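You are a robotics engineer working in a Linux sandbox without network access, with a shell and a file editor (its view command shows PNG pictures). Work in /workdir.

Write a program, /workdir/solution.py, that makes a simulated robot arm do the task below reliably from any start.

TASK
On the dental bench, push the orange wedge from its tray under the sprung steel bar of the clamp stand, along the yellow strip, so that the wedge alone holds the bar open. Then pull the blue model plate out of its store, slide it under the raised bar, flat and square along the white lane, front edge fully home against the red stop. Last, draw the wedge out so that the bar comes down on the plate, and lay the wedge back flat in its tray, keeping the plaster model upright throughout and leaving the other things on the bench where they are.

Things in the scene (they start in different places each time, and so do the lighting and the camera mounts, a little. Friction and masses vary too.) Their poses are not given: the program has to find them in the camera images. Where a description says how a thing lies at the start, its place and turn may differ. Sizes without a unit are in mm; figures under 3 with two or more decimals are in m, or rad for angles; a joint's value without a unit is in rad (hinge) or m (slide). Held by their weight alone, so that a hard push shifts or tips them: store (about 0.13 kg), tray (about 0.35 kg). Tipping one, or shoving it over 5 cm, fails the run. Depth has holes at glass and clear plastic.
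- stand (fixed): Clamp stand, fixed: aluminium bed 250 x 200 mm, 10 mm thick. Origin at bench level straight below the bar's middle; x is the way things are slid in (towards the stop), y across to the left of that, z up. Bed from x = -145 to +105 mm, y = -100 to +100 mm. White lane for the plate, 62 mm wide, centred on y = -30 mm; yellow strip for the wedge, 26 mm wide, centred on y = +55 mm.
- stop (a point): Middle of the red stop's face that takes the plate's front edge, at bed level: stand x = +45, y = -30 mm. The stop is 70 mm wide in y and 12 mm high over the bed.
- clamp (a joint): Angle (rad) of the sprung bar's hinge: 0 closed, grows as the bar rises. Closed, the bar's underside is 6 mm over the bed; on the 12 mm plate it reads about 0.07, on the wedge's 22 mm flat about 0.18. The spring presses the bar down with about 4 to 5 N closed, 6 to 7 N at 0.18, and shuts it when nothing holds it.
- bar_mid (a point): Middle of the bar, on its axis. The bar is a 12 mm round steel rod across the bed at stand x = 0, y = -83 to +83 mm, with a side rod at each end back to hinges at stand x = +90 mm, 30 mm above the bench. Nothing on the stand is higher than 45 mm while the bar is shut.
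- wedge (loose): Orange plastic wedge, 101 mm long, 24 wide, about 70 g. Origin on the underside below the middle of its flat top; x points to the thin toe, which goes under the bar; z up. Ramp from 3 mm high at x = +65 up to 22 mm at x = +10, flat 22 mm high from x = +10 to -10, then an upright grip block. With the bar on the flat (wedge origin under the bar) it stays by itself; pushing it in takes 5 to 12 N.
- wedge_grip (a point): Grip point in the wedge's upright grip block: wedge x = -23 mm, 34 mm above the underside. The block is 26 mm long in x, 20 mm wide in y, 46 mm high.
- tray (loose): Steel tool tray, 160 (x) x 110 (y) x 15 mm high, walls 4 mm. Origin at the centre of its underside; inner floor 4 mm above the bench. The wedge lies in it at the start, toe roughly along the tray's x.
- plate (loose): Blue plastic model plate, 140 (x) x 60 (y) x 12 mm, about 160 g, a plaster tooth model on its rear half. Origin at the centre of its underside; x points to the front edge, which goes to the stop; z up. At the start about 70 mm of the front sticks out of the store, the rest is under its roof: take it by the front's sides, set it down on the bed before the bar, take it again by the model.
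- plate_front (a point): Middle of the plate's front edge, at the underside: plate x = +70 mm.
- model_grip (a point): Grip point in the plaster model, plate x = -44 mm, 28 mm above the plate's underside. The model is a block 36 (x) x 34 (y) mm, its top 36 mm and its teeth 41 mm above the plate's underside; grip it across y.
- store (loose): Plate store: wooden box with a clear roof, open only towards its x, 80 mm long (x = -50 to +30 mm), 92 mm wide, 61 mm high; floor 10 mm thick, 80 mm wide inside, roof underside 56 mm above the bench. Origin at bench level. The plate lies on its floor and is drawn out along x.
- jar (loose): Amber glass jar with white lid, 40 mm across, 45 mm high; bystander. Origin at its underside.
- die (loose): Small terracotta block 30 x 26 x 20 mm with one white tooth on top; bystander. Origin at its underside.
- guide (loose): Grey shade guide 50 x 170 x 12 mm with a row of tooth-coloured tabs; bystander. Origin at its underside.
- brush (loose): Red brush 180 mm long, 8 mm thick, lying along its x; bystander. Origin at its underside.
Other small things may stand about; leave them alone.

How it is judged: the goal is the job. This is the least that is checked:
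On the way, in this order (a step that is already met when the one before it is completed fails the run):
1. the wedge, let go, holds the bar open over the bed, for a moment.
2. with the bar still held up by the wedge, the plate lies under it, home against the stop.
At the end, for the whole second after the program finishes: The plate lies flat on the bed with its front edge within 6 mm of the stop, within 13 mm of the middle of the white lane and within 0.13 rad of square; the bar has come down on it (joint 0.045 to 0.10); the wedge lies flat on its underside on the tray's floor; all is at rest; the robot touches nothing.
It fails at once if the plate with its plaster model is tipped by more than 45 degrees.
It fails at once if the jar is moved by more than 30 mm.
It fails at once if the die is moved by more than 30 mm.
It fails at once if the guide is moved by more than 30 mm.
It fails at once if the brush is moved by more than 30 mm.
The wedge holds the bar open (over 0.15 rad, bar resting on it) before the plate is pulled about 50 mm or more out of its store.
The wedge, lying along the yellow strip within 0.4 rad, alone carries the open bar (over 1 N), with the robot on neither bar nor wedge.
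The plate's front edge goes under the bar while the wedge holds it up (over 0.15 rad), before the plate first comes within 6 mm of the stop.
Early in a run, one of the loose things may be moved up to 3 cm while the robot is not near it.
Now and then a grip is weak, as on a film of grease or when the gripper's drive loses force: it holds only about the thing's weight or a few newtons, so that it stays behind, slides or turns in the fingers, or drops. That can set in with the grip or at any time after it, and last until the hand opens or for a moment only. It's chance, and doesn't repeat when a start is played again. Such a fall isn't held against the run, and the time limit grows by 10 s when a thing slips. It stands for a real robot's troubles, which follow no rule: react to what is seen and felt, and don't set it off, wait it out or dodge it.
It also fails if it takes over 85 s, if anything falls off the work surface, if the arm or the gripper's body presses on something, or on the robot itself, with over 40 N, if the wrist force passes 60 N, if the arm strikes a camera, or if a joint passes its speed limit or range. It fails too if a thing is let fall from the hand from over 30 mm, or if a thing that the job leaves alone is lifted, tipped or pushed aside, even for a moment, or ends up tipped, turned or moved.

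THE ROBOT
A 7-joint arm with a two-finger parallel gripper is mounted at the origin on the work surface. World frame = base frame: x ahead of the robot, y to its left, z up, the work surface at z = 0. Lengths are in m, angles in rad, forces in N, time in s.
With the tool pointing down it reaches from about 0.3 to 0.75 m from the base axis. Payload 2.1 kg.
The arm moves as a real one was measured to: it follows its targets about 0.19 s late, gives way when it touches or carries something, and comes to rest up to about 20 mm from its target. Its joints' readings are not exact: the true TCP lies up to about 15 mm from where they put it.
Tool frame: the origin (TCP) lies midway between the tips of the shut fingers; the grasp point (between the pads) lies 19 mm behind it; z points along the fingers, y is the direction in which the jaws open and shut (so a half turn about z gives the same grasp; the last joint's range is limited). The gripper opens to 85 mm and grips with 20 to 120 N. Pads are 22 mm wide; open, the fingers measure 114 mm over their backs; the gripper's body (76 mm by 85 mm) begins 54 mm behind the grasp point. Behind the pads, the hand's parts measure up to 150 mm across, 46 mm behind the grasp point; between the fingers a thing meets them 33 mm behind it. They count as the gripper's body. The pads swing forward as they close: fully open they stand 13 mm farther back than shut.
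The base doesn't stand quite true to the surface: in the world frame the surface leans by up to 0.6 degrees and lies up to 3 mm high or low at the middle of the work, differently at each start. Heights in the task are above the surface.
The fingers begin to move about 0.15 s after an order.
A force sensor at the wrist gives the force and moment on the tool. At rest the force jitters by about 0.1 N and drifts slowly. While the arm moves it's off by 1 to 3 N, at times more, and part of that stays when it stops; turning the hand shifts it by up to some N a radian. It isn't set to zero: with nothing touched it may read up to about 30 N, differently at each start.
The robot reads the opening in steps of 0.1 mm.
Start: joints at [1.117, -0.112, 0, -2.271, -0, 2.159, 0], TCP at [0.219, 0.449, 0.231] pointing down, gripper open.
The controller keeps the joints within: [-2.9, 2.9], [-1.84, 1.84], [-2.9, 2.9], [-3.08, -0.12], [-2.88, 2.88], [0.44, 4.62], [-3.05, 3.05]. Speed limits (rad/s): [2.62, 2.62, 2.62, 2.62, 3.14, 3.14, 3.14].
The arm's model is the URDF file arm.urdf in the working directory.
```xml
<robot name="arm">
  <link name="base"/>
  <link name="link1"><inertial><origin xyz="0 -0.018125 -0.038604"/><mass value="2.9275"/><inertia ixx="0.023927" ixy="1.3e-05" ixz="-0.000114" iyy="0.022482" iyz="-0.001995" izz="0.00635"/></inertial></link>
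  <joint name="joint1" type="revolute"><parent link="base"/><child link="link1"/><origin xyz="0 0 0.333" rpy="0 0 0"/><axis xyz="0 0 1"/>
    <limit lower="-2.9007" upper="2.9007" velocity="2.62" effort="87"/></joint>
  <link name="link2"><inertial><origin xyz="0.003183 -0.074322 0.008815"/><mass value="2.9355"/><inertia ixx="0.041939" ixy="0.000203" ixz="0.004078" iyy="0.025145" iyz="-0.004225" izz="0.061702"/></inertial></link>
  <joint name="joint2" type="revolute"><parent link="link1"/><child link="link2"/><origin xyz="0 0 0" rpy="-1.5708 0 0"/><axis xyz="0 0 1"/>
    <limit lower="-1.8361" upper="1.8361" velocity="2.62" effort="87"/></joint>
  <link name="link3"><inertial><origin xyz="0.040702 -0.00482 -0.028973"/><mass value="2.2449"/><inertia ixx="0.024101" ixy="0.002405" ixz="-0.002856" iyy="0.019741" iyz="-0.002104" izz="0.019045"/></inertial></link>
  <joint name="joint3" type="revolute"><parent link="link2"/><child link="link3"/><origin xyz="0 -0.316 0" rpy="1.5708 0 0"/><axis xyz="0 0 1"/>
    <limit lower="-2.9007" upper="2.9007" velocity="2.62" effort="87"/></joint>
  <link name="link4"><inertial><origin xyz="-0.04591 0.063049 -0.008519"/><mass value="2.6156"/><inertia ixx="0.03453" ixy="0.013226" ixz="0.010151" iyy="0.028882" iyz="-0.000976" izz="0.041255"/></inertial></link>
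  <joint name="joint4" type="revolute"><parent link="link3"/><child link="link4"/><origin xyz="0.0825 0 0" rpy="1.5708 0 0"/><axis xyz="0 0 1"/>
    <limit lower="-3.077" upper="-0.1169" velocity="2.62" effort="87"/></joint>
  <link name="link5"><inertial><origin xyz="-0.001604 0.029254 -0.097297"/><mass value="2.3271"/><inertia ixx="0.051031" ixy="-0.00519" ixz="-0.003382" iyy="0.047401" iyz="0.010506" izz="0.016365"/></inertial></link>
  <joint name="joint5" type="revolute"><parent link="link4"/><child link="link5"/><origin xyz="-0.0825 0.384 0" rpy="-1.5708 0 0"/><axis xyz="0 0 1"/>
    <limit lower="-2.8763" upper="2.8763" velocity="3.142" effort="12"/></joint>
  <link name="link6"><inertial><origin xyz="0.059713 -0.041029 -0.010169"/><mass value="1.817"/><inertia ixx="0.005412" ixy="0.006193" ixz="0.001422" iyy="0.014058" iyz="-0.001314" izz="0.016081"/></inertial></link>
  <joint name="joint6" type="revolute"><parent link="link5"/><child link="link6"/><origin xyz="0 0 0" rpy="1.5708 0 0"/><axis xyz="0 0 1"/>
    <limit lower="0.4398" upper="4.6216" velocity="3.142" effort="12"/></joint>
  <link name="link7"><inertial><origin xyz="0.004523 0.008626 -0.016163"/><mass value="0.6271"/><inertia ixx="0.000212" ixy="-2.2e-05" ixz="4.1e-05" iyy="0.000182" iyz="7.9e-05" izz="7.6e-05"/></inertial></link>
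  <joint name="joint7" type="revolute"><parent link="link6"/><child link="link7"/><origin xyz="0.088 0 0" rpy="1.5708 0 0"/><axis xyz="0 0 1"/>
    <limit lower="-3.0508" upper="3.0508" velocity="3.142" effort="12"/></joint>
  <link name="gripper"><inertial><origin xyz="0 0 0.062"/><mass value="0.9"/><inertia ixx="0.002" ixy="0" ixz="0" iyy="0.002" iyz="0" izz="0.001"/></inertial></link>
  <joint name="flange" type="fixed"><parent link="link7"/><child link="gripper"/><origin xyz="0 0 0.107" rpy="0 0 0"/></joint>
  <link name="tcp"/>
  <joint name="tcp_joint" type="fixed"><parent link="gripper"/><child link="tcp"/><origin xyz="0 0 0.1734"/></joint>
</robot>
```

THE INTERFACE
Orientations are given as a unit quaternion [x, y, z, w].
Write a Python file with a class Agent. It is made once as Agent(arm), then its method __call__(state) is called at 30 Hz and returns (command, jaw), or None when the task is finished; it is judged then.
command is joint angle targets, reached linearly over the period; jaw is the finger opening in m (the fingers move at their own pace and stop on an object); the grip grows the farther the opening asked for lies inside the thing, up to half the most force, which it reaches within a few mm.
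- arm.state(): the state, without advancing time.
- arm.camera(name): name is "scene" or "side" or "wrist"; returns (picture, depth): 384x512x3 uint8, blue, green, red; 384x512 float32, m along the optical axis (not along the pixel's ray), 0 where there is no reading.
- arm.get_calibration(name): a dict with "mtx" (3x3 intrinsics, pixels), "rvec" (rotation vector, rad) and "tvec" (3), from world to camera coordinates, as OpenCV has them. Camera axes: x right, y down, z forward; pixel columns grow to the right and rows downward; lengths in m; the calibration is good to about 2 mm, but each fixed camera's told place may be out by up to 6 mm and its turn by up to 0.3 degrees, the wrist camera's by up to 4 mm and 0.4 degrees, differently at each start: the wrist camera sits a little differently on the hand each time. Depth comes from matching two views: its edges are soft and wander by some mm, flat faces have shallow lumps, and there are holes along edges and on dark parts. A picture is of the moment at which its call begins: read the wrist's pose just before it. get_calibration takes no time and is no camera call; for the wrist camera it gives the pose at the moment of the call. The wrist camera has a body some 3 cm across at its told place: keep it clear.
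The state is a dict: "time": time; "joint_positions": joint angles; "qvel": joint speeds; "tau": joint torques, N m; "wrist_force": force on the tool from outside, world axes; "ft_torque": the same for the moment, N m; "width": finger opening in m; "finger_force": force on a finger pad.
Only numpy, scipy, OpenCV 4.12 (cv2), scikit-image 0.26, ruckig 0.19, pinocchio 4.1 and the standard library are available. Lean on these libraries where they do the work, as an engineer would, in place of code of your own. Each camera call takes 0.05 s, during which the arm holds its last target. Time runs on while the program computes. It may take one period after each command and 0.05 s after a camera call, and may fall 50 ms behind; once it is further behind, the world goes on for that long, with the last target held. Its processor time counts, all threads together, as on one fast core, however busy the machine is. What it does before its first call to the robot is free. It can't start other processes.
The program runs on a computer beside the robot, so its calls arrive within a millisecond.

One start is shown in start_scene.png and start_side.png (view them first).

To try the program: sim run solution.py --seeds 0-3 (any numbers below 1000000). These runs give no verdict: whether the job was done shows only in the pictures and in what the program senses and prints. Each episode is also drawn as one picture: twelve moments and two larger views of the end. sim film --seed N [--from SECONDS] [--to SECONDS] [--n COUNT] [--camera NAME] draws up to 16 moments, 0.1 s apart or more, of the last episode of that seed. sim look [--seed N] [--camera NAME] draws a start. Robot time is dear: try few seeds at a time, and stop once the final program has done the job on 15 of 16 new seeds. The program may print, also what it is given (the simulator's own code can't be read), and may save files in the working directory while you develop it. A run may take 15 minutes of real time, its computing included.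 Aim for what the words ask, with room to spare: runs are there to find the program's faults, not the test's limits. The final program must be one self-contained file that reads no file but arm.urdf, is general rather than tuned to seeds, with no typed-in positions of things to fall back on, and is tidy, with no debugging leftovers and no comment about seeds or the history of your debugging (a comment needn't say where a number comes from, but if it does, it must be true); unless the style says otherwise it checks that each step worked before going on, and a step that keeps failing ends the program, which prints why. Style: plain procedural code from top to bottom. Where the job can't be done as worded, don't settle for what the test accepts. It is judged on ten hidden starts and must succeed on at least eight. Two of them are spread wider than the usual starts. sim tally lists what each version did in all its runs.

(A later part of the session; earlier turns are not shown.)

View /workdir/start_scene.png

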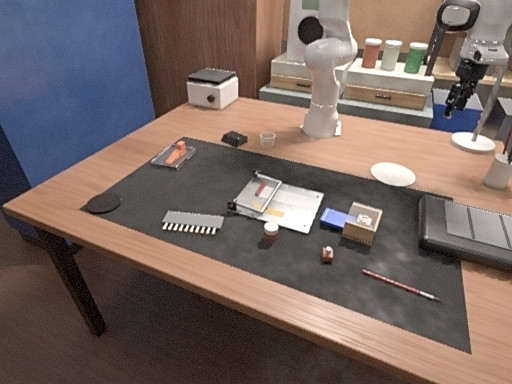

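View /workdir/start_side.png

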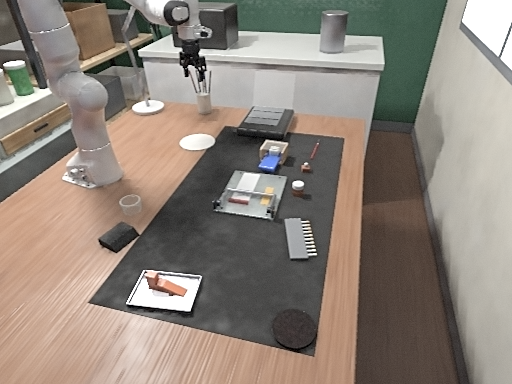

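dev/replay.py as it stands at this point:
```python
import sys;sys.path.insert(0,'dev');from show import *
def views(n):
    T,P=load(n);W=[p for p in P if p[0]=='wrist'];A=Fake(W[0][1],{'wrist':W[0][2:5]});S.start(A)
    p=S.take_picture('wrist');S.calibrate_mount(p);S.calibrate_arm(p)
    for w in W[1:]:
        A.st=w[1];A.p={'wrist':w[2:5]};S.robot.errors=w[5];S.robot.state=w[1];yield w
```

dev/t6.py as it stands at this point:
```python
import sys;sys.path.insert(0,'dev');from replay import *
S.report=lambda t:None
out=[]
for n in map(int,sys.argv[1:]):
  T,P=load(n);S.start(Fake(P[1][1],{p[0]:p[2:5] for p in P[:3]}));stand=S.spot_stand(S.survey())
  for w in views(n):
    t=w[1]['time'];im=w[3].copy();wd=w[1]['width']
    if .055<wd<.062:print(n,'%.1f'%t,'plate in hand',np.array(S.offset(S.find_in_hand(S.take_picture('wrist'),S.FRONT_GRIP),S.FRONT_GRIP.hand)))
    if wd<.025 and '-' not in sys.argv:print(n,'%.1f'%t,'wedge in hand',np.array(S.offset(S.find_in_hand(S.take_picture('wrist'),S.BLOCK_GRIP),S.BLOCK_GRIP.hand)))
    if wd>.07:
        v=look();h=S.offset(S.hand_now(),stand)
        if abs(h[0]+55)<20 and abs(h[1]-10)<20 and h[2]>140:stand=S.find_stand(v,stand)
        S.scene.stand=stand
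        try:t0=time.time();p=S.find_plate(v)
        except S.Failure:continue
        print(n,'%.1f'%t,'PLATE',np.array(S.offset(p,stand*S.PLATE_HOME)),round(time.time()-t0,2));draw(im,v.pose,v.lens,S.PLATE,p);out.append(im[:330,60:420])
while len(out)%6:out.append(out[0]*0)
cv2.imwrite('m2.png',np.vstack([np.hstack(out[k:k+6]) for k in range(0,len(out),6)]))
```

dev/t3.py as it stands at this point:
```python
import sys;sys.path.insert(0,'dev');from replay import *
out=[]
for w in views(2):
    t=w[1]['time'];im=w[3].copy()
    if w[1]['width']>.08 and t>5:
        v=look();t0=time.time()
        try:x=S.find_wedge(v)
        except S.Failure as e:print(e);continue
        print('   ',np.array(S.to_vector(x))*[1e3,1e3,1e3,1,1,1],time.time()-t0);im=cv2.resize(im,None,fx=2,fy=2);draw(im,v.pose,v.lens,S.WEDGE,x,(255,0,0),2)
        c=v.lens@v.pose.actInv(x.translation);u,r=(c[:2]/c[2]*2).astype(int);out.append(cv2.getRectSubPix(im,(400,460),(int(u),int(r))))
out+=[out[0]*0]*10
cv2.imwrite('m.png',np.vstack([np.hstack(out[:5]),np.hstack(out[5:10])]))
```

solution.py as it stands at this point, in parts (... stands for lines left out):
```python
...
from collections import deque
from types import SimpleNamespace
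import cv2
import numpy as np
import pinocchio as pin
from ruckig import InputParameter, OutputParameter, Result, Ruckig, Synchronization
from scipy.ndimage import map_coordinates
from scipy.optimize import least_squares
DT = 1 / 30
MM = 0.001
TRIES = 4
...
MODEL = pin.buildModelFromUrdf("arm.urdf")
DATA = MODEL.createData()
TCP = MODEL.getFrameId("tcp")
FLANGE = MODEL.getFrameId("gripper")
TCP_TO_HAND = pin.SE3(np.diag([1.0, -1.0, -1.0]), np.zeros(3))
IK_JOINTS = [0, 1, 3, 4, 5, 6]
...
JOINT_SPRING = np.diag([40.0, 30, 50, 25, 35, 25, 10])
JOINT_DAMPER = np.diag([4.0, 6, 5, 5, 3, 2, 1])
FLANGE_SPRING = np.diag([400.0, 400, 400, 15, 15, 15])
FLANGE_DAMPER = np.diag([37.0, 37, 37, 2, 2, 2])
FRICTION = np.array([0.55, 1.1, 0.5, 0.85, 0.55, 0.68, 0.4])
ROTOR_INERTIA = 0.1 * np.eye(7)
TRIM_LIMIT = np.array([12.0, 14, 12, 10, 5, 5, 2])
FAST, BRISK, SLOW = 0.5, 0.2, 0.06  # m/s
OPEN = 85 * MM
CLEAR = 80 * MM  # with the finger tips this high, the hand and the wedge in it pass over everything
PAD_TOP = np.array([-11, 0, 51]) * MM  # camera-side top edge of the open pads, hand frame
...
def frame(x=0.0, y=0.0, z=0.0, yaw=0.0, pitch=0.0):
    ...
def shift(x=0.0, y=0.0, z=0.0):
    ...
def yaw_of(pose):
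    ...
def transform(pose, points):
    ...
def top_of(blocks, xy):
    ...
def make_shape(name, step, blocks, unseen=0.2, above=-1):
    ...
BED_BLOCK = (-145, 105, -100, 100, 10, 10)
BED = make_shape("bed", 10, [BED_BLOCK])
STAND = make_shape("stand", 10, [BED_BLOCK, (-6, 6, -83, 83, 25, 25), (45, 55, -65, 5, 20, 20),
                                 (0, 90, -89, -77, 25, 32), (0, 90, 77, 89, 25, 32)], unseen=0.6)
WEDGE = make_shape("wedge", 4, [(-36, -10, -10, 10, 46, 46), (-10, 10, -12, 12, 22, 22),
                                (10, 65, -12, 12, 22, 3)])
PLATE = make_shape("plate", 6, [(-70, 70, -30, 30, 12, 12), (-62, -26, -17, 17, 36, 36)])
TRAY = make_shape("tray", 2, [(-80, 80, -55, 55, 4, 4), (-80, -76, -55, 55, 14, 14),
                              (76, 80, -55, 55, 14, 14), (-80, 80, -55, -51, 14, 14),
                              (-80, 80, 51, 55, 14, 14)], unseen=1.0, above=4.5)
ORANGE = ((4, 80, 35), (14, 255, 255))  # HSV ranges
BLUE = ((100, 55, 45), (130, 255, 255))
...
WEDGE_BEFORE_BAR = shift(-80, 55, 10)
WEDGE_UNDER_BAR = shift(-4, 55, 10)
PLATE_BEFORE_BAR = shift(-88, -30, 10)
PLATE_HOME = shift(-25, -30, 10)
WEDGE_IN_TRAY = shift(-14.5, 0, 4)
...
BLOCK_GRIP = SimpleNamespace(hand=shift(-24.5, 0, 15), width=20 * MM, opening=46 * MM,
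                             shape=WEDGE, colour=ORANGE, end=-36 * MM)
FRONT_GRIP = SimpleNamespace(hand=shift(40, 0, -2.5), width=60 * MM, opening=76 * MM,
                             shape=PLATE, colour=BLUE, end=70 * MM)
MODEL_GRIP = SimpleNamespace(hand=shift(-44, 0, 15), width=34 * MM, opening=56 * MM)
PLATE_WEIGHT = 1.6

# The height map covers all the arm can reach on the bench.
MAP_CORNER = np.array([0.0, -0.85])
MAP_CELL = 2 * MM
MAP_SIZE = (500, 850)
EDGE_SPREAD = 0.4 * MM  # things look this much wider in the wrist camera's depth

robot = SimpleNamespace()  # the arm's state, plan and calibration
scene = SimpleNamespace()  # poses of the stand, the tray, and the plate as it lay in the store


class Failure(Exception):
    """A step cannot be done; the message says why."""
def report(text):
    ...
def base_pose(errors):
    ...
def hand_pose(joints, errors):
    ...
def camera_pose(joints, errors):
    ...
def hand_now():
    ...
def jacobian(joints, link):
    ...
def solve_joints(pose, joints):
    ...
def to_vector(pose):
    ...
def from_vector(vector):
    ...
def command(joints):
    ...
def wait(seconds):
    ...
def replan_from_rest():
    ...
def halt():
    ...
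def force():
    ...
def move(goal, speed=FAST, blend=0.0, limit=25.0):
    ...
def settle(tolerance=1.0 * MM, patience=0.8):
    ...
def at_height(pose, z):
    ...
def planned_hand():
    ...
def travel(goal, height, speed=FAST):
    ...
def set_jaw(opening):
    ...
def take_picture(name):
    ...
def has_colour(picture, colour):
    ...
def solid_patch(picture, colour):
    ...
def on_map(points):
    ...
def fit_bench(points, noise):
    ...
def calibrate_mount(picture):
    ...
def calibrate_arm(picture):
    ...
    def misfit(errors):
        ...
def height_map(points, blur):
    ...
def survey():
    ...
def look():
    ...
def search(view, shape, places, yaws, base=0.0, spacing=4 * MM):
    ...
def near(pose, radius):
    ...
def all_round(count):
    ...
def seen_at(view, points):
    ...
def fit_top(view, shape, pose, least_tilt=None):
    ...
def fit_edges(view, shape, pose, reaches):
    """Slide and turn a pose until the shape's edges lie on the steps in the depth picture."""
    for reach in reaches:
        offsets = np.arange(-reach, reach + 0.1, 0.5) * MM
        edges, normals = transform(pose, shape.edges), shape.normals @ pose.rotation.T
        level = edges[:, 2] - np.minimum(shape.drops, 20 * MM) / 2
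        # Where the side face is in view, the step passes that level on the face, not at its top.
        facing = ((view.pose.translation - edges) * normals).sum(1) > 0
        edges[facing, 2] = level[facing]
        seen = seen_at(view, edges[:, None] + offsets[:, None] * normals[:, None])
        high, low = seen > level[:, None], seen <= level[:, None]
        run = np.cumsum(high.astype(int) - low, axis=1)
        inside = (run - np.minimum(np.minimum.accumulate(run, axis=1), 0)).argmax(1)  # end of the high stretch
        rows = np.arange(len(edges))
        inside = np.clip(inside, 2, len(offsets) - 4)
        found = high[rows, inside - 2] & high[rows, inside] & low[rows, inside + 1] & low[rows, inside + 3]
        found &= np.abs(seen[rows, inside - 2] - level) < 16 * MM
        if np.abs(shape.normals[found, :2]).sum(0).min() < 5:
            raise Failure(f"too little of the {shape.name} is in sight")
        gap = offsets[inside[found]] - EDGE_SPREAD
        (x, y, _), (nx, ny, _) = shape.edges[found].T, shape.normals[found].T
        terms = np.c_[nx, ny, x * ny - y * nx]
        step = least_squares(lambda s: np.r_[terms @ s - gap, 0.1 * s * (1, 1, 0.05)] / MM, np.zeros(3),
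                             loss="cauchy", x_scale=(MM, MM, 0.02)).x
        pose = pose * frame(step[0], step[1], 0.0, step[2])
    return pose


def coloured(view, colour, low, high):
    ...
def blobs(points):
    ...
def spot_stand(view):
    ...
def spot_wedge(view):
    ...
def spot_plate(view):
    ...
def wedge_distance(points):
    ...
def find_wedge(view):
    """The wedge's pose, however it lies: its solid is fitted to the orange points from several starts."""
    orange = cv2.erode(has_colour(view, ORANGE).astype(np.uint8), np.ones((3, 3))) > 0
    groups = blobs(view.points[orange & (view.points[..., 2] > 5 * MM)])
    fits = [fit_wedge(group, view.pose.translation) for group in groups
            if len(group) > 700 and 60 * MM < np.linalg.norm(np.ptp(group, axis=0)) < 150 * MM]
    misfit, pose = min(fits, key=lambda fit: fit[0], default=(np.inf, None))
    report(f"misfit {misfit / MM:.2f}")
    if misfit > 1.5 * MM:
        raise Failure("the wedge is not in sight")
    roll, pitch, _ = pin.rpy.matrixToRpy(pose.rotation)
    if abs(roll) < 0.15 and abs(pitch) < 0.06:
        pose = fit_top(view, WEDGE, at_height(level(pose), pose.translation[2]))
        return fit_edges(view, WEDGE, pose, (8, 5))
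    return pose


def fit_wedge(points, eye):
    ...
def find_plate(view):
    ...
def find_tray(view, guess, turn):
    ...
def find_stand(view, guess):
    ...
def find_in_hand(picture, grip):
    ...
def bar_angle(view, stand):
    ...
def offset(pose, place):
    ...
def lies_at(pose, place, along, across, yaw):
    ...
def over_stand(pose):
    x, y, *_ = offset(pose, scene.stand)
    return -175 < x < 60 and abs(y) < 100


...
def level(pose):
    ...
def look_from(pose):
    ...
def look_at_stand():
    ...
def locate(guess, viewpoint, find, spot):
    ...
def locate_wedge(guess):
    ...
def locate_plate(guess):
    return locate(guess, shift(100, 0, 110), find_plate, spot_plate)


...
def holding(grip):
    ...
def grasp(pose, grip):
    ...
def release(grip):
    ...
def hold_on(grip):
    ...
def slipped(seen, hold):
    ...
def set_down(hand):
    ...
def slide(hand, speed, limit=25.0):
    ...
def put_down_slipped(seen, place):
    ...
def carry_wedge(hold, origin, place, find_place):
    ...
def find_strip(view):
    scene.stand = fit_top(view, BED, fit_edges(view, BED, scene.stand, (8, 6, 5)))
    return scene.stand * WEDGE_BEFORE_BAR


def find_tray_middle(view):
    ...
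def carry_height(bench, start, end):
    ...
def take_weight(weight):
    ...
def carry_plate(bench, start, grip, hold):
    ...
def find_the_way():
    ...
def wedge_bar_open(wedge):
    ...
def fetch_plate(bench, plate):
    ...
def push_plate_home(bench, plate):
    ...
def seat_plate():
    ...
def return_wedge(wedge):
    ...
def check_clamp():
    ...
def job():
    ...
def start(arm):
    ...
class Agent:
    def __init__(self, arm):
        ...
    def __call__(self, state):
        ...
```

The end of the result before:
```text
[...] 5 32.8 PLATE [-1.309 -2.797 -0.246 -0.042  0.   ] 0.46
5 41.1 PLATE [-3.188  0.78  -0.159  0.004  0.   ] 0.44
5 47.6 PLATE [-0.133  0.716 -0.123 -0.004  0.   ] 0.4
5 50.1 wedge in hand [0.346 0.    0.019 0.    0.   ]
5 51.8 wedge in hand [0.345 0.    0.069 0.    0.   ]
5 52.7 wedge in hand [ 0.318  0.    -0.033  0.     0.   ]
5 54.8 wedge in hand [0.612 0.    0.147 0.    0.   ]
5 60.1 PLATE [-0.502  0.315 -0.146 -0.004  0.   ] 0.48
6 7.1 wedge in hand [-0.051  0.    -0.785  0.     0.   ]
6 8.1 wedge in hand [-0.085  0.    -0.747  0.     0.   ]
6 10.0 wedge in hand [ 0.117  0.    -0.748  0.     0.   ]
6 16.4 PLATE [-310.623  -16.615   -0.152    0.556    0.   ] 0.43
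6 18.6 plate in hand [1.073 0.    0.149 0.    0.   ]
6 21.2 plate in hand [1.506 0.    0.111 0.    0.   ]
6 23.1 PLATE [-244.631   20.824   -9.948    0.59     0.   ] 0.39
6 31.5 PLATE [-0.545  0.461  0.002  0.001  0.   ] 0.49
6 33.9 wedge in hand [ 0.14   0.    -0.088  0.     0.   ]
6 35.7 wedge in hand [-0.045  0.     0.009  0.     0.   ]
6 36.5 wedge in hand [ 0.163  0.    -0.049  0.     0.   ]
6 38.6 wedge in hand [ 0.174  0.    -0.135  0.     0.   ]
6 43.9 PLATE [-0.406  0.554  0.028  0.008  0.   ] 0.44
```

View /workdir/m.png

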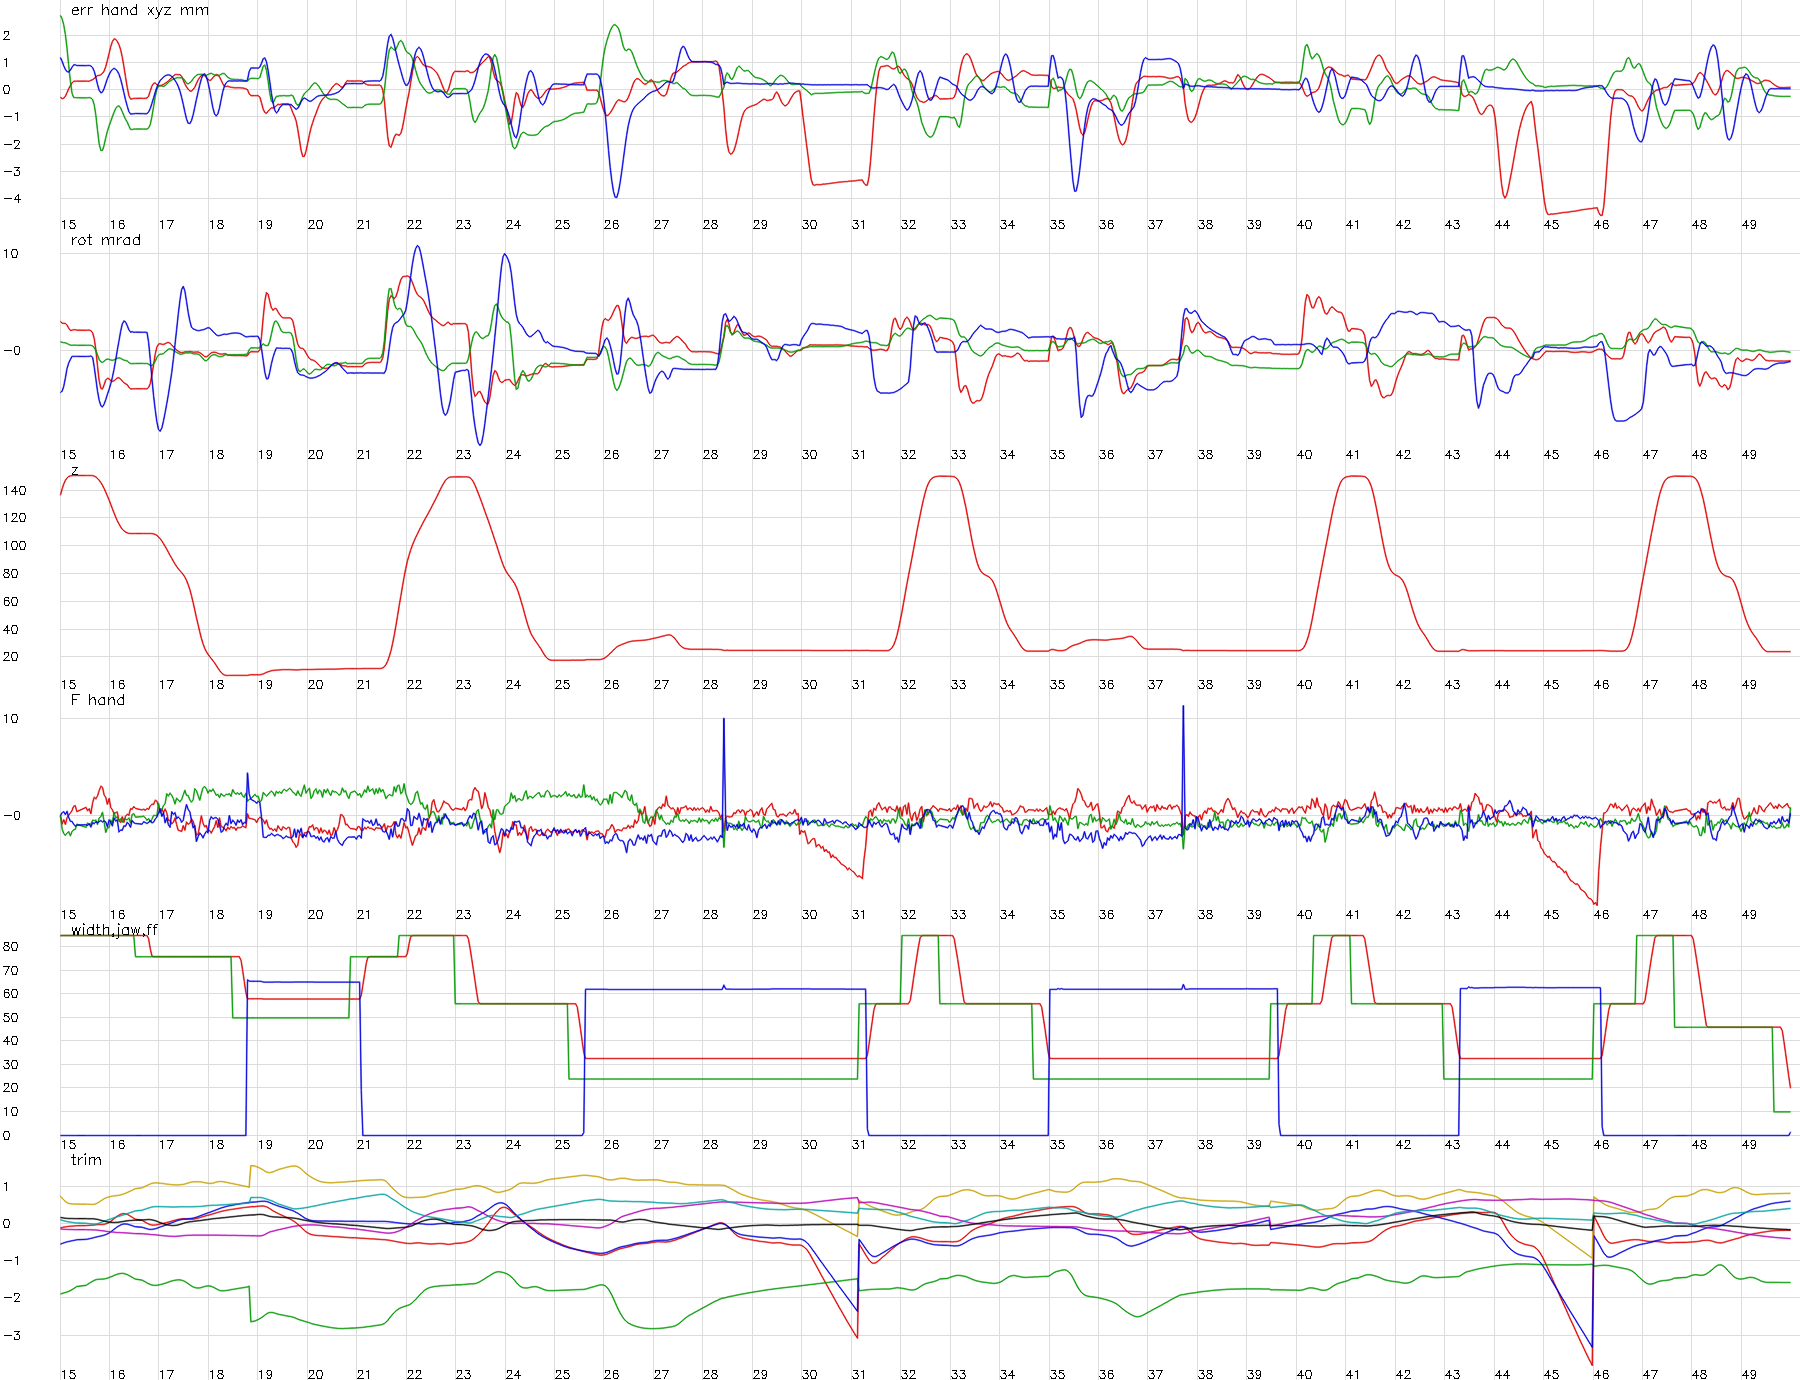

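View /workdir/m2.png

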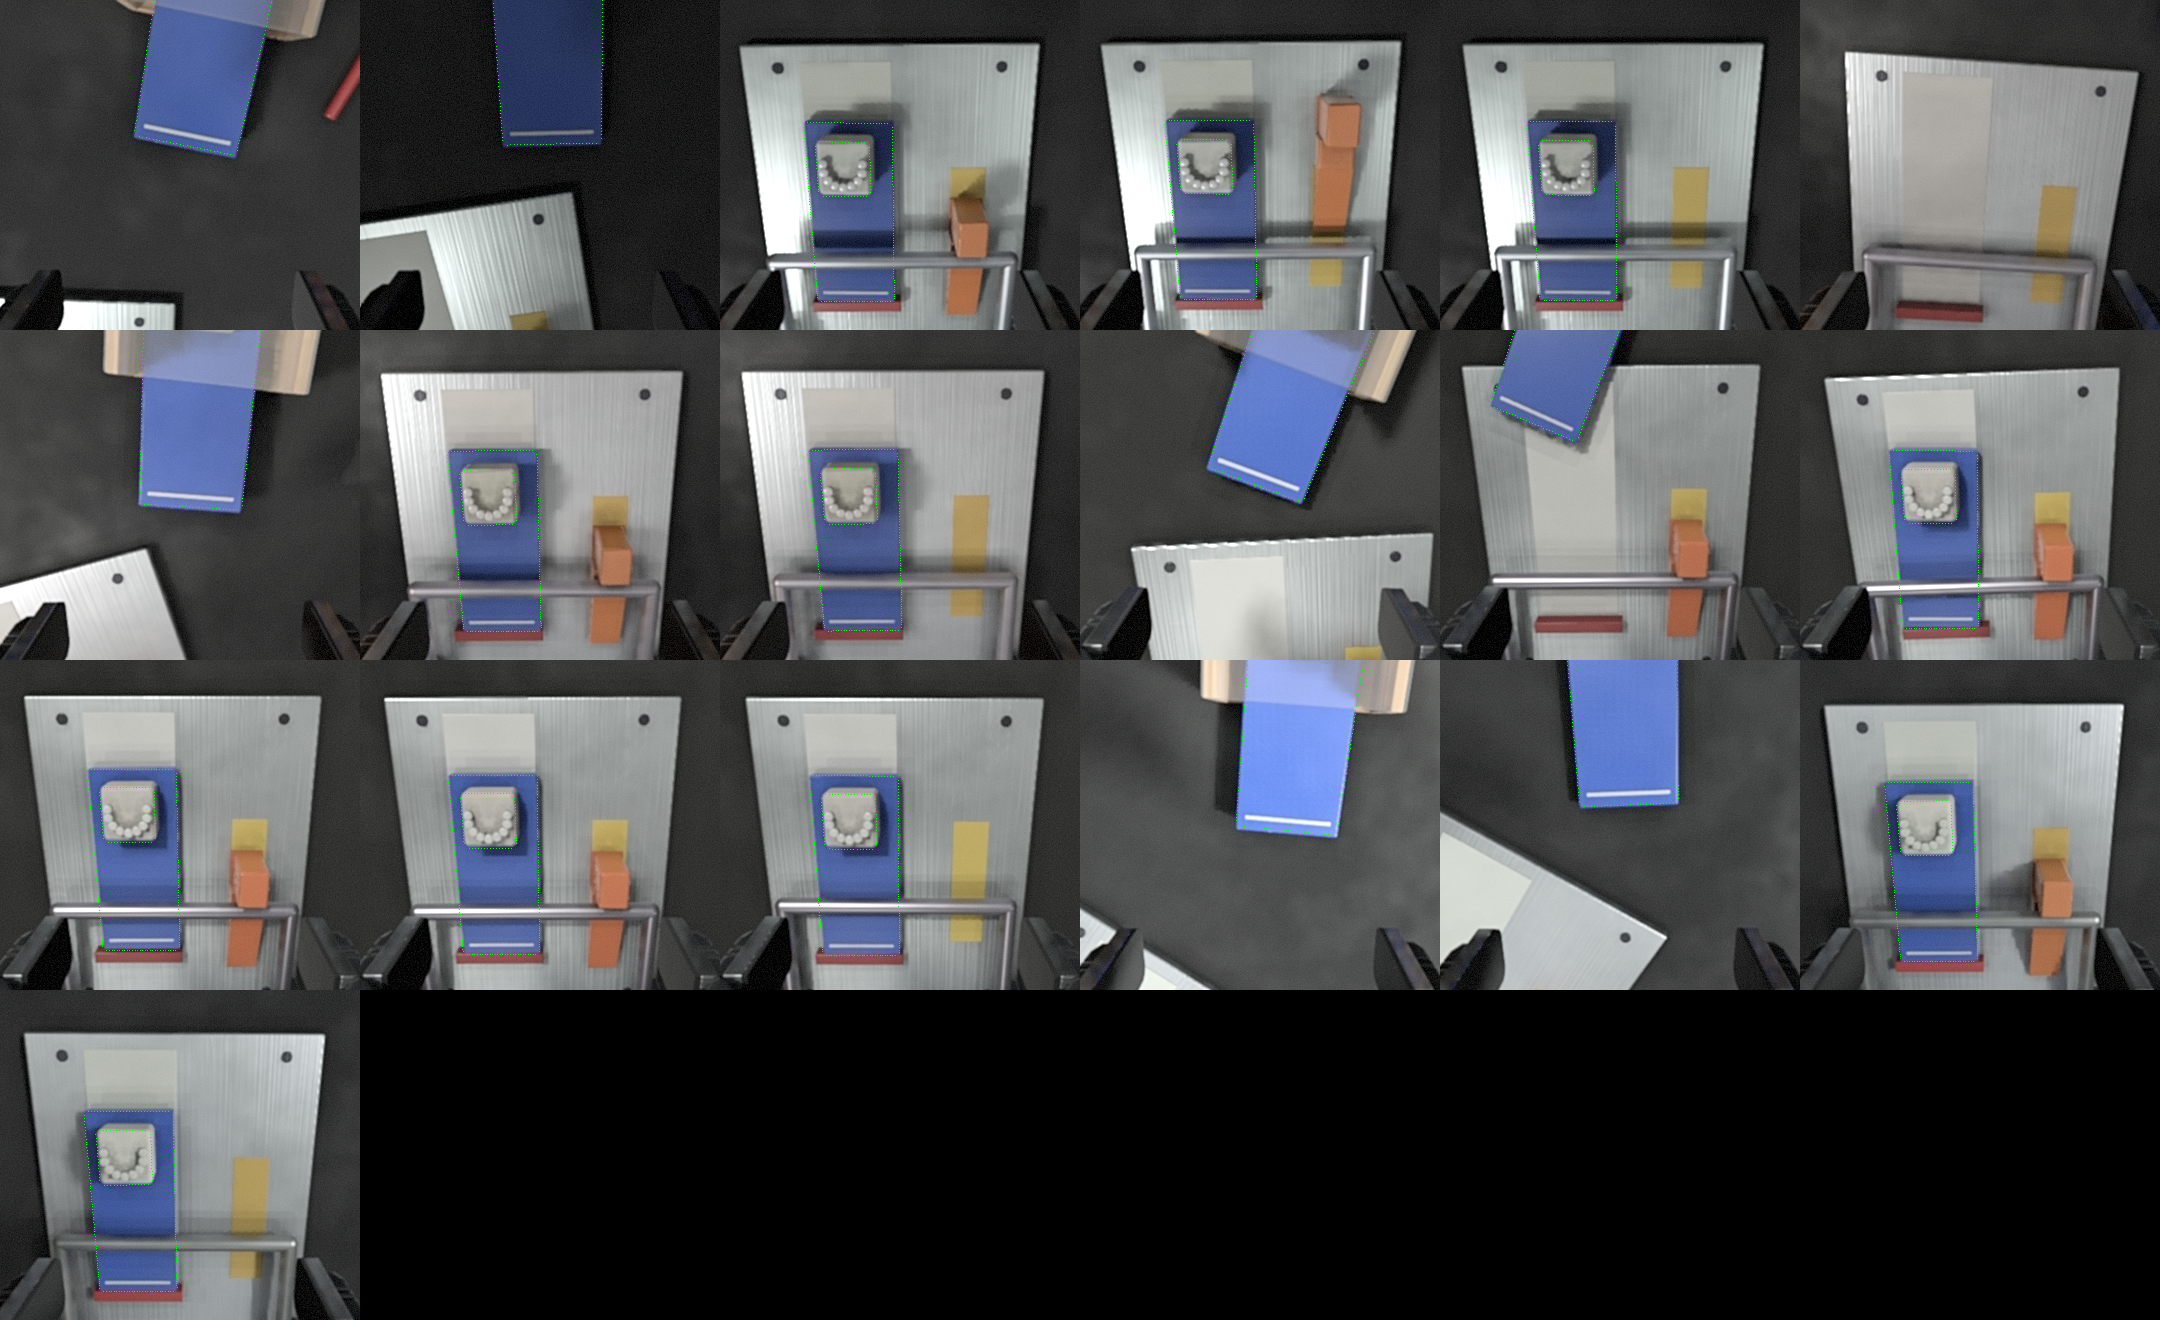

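```bash
cd /workdir; cat > dev/t7.py <<'E'
import sys;sys.path.insert(0,'dev');from replay import *
out=[]
for n in (4,3):
  T,P=load(n);S.start(Fake(P[1][1],{p[0]:p[2:5] for p in P[:3]}));stand=S.spot_stand(S.survey())
  for w in views(n):
    t=w[1]['time'];im=w[3].copy()
    if w[1]['width']>.07:
        v=look();h=S.offset(S.hand_now(),stand)
        if abs(h[0]+55)<20 and abs(h[1]-10)<20 and h[2]>140:
            stand=S.find_stand(v,stand);print(n,t,pv(stand))
            if t>30:
                hh=cv2.applyColorMap(np.clip(np.nan_to_num(v.points[...,2]+.005)/.03*255,0,255).astype('u1'),cv2.COLORMAP_TURBO);hh[np.isnan(v.points[...,2])]=0
                draw(im,v.pose,v.lens,S.BED,stand);draw(hh,v.pose,v.lens,S.BED,stand,(255,255,255));out.append(np.vstack([im,hh]))
cv2.imwrite('m.png',np.hstack(out[:4]))
E
python3 dev/t7.py
```

View /workdir/m.png

```text
4 2.9083 [481.849 -46.195  -0.485  -1.653]
4 15.125 [477.86  -40.586  -0.615  -1.638]
4 32.1917 [480.649 -40.243  -0.529  -1.64 ]
4 44.6083 [477.857 -40.224  -0.483  -1.639]
3 2.8167 [484.069 -78.67   -0.556  -1.436]
3 14.5667 [486.006 -72.861  -0.461  -1.443]
3 32.5167 [485.942 -73.254  -0.314  -1.442]
3 38.4583 [485.562 -73.319  -0.335  -1.443]
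3 49.0 [486.617 -73.007  -0.366  -1.44 ]
```

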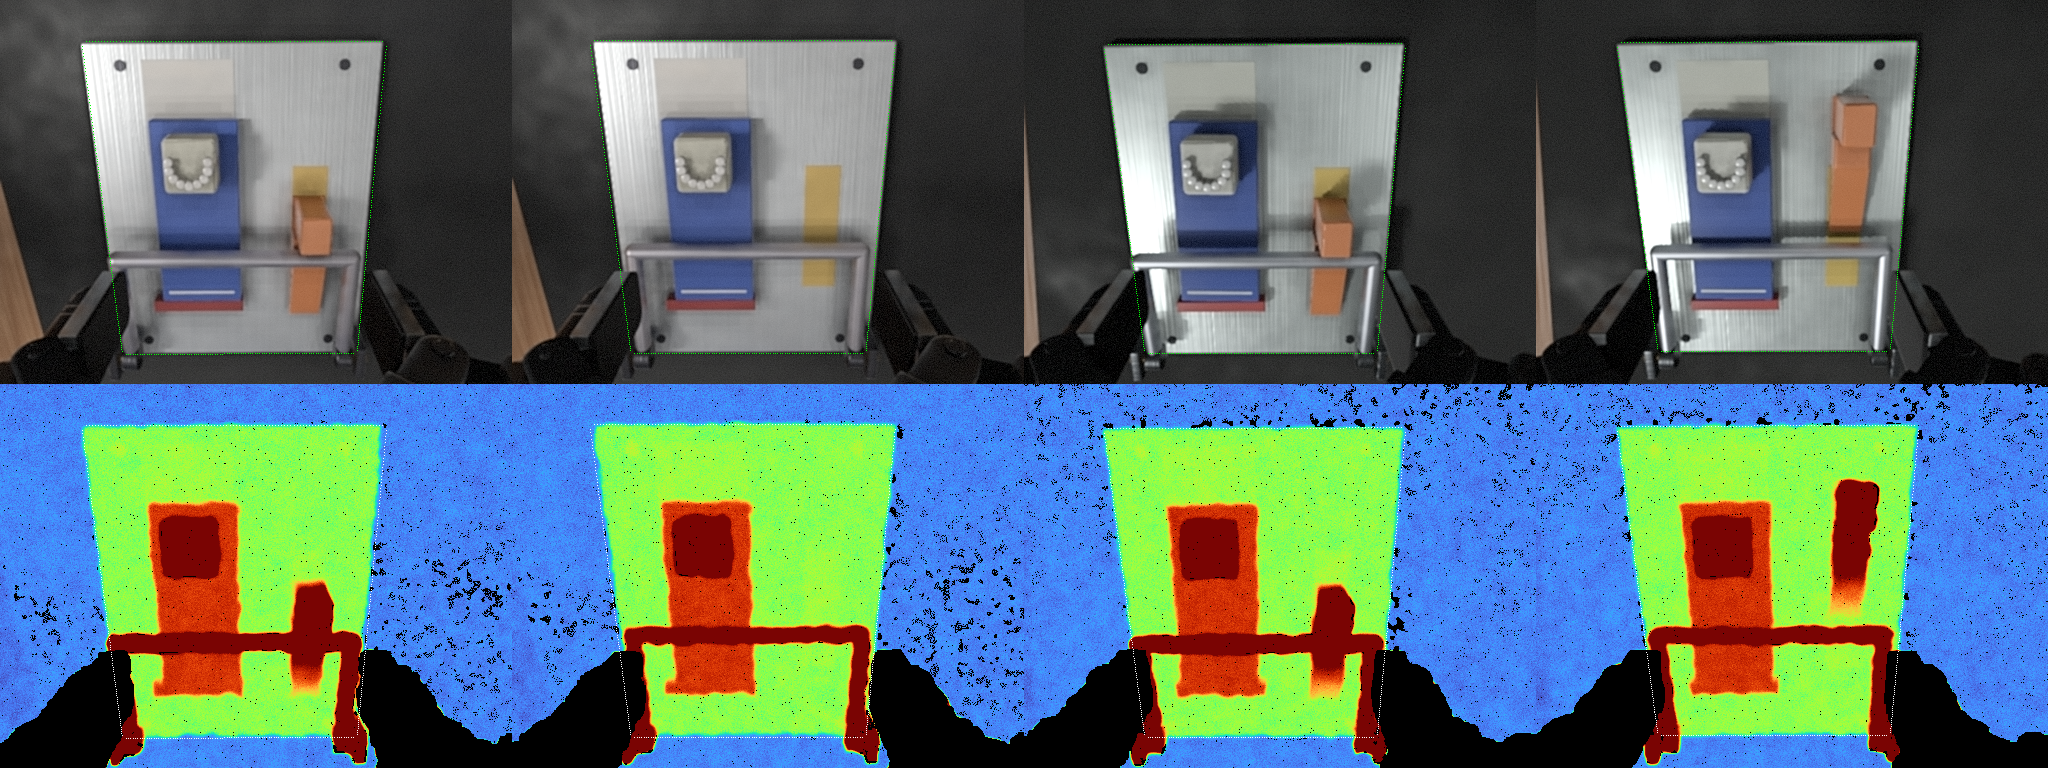

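```bash
cd /workdir; cat > dev/t8.py <<'E'
import sys;sys.path.insert(0,'dev');from replay import *
from scipy.ndimage import map_coordinates
def sides(v,im,shape,pose):
    off=np.arange(-6,6.01,.1)*1e-3;r=[];g=cv2.cvtColor(im,cv2.COLOR_BGR2GRAY).astype('f4')
    for nrm in((-1,0),(1,0),(0,-1),(0,1)):
        k=(shape.normals[:,:2]==nrm).all(1)&(shape.edges[:,2]<.013)
        if nrm[0]==0:k&=shape.edges[:,0]<-.03
        else:k&=abs(shape.edges[:,1])<.06
        P=S.transform(pose,shape.edges[k][:,None]+off[:,None]*shape.normals[k][:,None]);h=np.nanmean(S.seen_at(v,P),0)-pose.translation[2]
        px=S.transform(v.pose.inverse(),P)@v.lens.T;c=map_coordinates(g,[px[...,1]/px[...,2],px[...,0]/px[...,2]],order=1).mean(0)
        r.append((off[np.nanargmin(abs(h-.005))]*1e3,off[np.argmin(np.gradient(c))]*1e3))
    r=np.array(r);return 'len depth/colour',r[0]+r[1],'wid',r[2]+r[3]
for n in map(int,sys.argv[1:]):
  T,P=load(n);S.start(Fake(P[1][1],{p[0]:p[2:5] for p in P[:3]}));stand=S.spot_stand(S.survey())
  for w in views(n):
    t=w[1]['time'];im=w[3].copy()
    if w[1]['width']>.07:
        v=look();h=S.offset(S.hand_now(),stand)
        if abs(h[0]+55)<20 and abs(h[1]-10)<20 and h[2]>140:
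            stand=S.find_stand(v,stand)
            if t<16:print(n,'%.1f'%t,*sides(v,im,S.BED,stand))
  print('   err',w[5]*1e3)
E
python3 dev/t8.py 2 3 4 5 6 2>&1 | grep -v Warn
```

```text
2 3.2 len depth/colour [-1.3 -0.9] wid [-1.3 -1.2]
2 15.2 len depth/colour [-1. -1.] wid [-1.3 -1.3]
   err [-0.511  6.91   8.575 -4.845 24.312 -4.458  0.664  6.013  1.082 -0.101 -5.418  1.522 -1.961]
3 2.8 len depth/colour [-0.1 -0.4] wid [-0.2 -0.5]
3 14.6 len depth/colour [-0.1 -0.1] wid [-0.6 -0.8]
   err [-0.056  8.101  8.251 -1.361 24.375 -7.331  0.307 -2.99   0.864 -0.059  1.056 -2.066 -1.164]
4 2.9 len depth/colour [-2.1 -2.2] wid [-2.1 -1.5]
4 15.1 len depth/colour [-2.5 -2.3] wid [-1.8 -1.4]
   err [-0.351  5.785  9.995 -9.793 23.982 -1.374 -0.053  3.365  1.944  0.008 -1.561 -5.727 -5.418]
5 3.0 len depth/colour [-1.4 -2. ] wid [-2.  -2.3]
5 15.3 len depth/colour [-0.5 -2.5] wid [-1.9 -2.4]
   err [-0.233  5.761  6.489 -7.221 24.856 -4.446 -0.067  0.027 -0.219  0.01  -8.36   0.614  0.422]
6 3.0 len depth/colour [-1.5 -1. ] wid [-1.4 -0.8]
6 14.9 len depth/colour [-2.  -1.1] wid [-1.1 -0.8]
   err [-0.166  7.746  8.564 -1.085 24.249 -8.571 -0.203 -0.186  4.055  0.03  -7.712  5.64   1.324]
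```

```bash
cd /workdir; python3 - <<'E'
exec(open('dev/ed.py').read())
rep("EDGE_SPREAD = 0.4 * MM  # things look this much wider in the wrist camera's depth\n","")
rep("offsets[inside[found]] - EDGE_SPREAD","offsets[inside[found]] + 0.25 * MM")
between("        terms = np.c_[nx, ny,","        pose = pose * frame(step[0]",'''        # The unknowns are x, y, yaw, and size, as the depth's scale can be out by about a percent.
        terms = np.c_[nx, ny, x * ny - y * nx, x * nx + y * ny]
        step = least_squares(lambda s: np.r_[(terms @ s - gap) / MM, s * (100, 100, 5, 150)], np.zeros(4),
                             loss="soft_l1", x_scale=(MM, MM, 0.02, 0.01)).x
''')
rep("BED, scene.stand, (8, 6, 5))","BED, scene.stand, (16, 8, 5))")
rep("shift(100, 0, 110)","shift(75, 0, 110)")
rep("-175 < x < 60","-125 < x < 60")
rep('''    roll, pitch, _ = pin.rpy.matrixToRpy(pose.rotation)
    if abs(roll) < 0.15''','''    roll, pitch, _ = pin.rpy.matrixToRpy(pose.rotation)
    if pose.rotation[2, 2] < 0.8:
        raise Failure(f"the wedge has fallen over {roll:.2f} {pitch:.2f}")
    if abs(roll) < 0.15''')
rep('    report(f"misfit {misfit / MM:.2f}")\n','')
save()
E
OMP_NUM_THREADS=1 python3 dev/t7.py; OMP_NUM_THREADS=1 python3 dev/t6.py 3 4 5 6 | grep PLATE;  OMP_NUM_THREADS=1 python3 dev/t3.py
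```

```text
4 2.9083 [481.056 -43.934  -0.535  -1.648]
4 15.125 [479.399 -38.298  -0.525  -1.64 ]
4 32.1917 [479.384 -38.522  -0.554  -1.639]
4 44.6083 [479.622 -38.177  -0.463  -1.636]
3 2.8167 [484.101 -78.049  -0.646  -1.441]
3 14.5667 [485.76  -72.424  -0.569  -1.437]
3 32.5167 [485.524 -72.456  -0.401  -1.438]
3 38.4583 [485.624 -72.749  -0.308  -1.435]
3 49.0 [485.955 -72.673  -0.35   -1.437]
3 16.3 PLATE [-304.262  142.406   -0.07    -0.153    0.   ] 0.46
3 23.8 PLATE [-221.634  129.485  -10.193   -0.13     0.   ] 0.41
3 32.5 PLATE [ 0.129  0.609 -0.092 -0.014  0.   ] 0.42
3 38.5 PLATE [-0.462  0.824  0.002 -0.011  0.   ] 0.42
3 49.0 PLATE [-0.532  0.541 -0.058 -0.01   0.   ] 0.4
4 2.9 PLATE [-203.991  189.675   -0.782   -0.368    0.   ] 0.39
4 16.6 PLATE [-205.794  188.055   -0.332   -0.349    0.   ] 0.38
4 32.2 PLATE [ 0.209  3.126 -0.133  0.003  0.   ] 0.45
4 44.6 PLATE [ 0.216  3.267 -0.048  0.004  0.   ] 0.45
5 16.5 PLATE [-222.367   41.738   -0.13    -0.409    0.   ] 0.41
5 23.0 PLATE [-143.897    6.78    -2.694   -0.41     0.099] 0.43
5 32.8 PLATE [-0.091 -0.773 -0.117 -0.036  0.   ] 0.44
5 41.1 PLATE [-2.307  2.788 -0.191  0.009  0.   ] 0.44
5 47.6 PLATE [ 1.371  2.312 -0.159  0.004  0.   ] 0.41
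5 60.1 PLATE [ 0.863  2.127 -0.073  0.002  0.   ] 0.4
6 16.4 PLATE [-307.187  -17.431    0.091    0.561    0.   ] 0.4
6 23.1 PLATE [-242.797   19.957  -10.039    0.593    0.   ] 0.41
6 31.5 PLATE [ 0.054 -0.182 -0.084  0.006  0.   ] 0.43
6 43.9 PLATE [-0.346 -0.186  0.068  0.006  0.   ] 0.41
    [ 473.703 -440.284    3.306    0.       0.      -0.322] 0.2002110481262207
    [537.44  -93.746   9.251   0.      0.     -1.821] 0.23014283180236816
the wedge is not in sight
    [536.916 -94.193   9.183   0.      0.     -1.811] 0.2301163673400879
    [537.601 -93.998   9.106   0.      0.     -1.823] 0.21512126922607422
    [ 437.345 -426.35    11.615   -0.016    0.128   -0.221] 0.2182466983795166
    [ 432.261 -426.4     11.916    0.027    0.134   -0.172] 0.21554112434387207
    [ 423.153 -422.849   13.169    0.003    0.153   -0.173] 0.27408623695373535
    [ 403.198 -418.227   11.148   -0.014   -0.335   -0.181] 0.2260603904724121
    [ 402.439 -418.618   11.042    0.009   -0.336   -0.179] 0.35568881034851074
    [ 402.335 -418.616   11.087   -0.032   -0.335   -0.165] 0.22893142700195312
```

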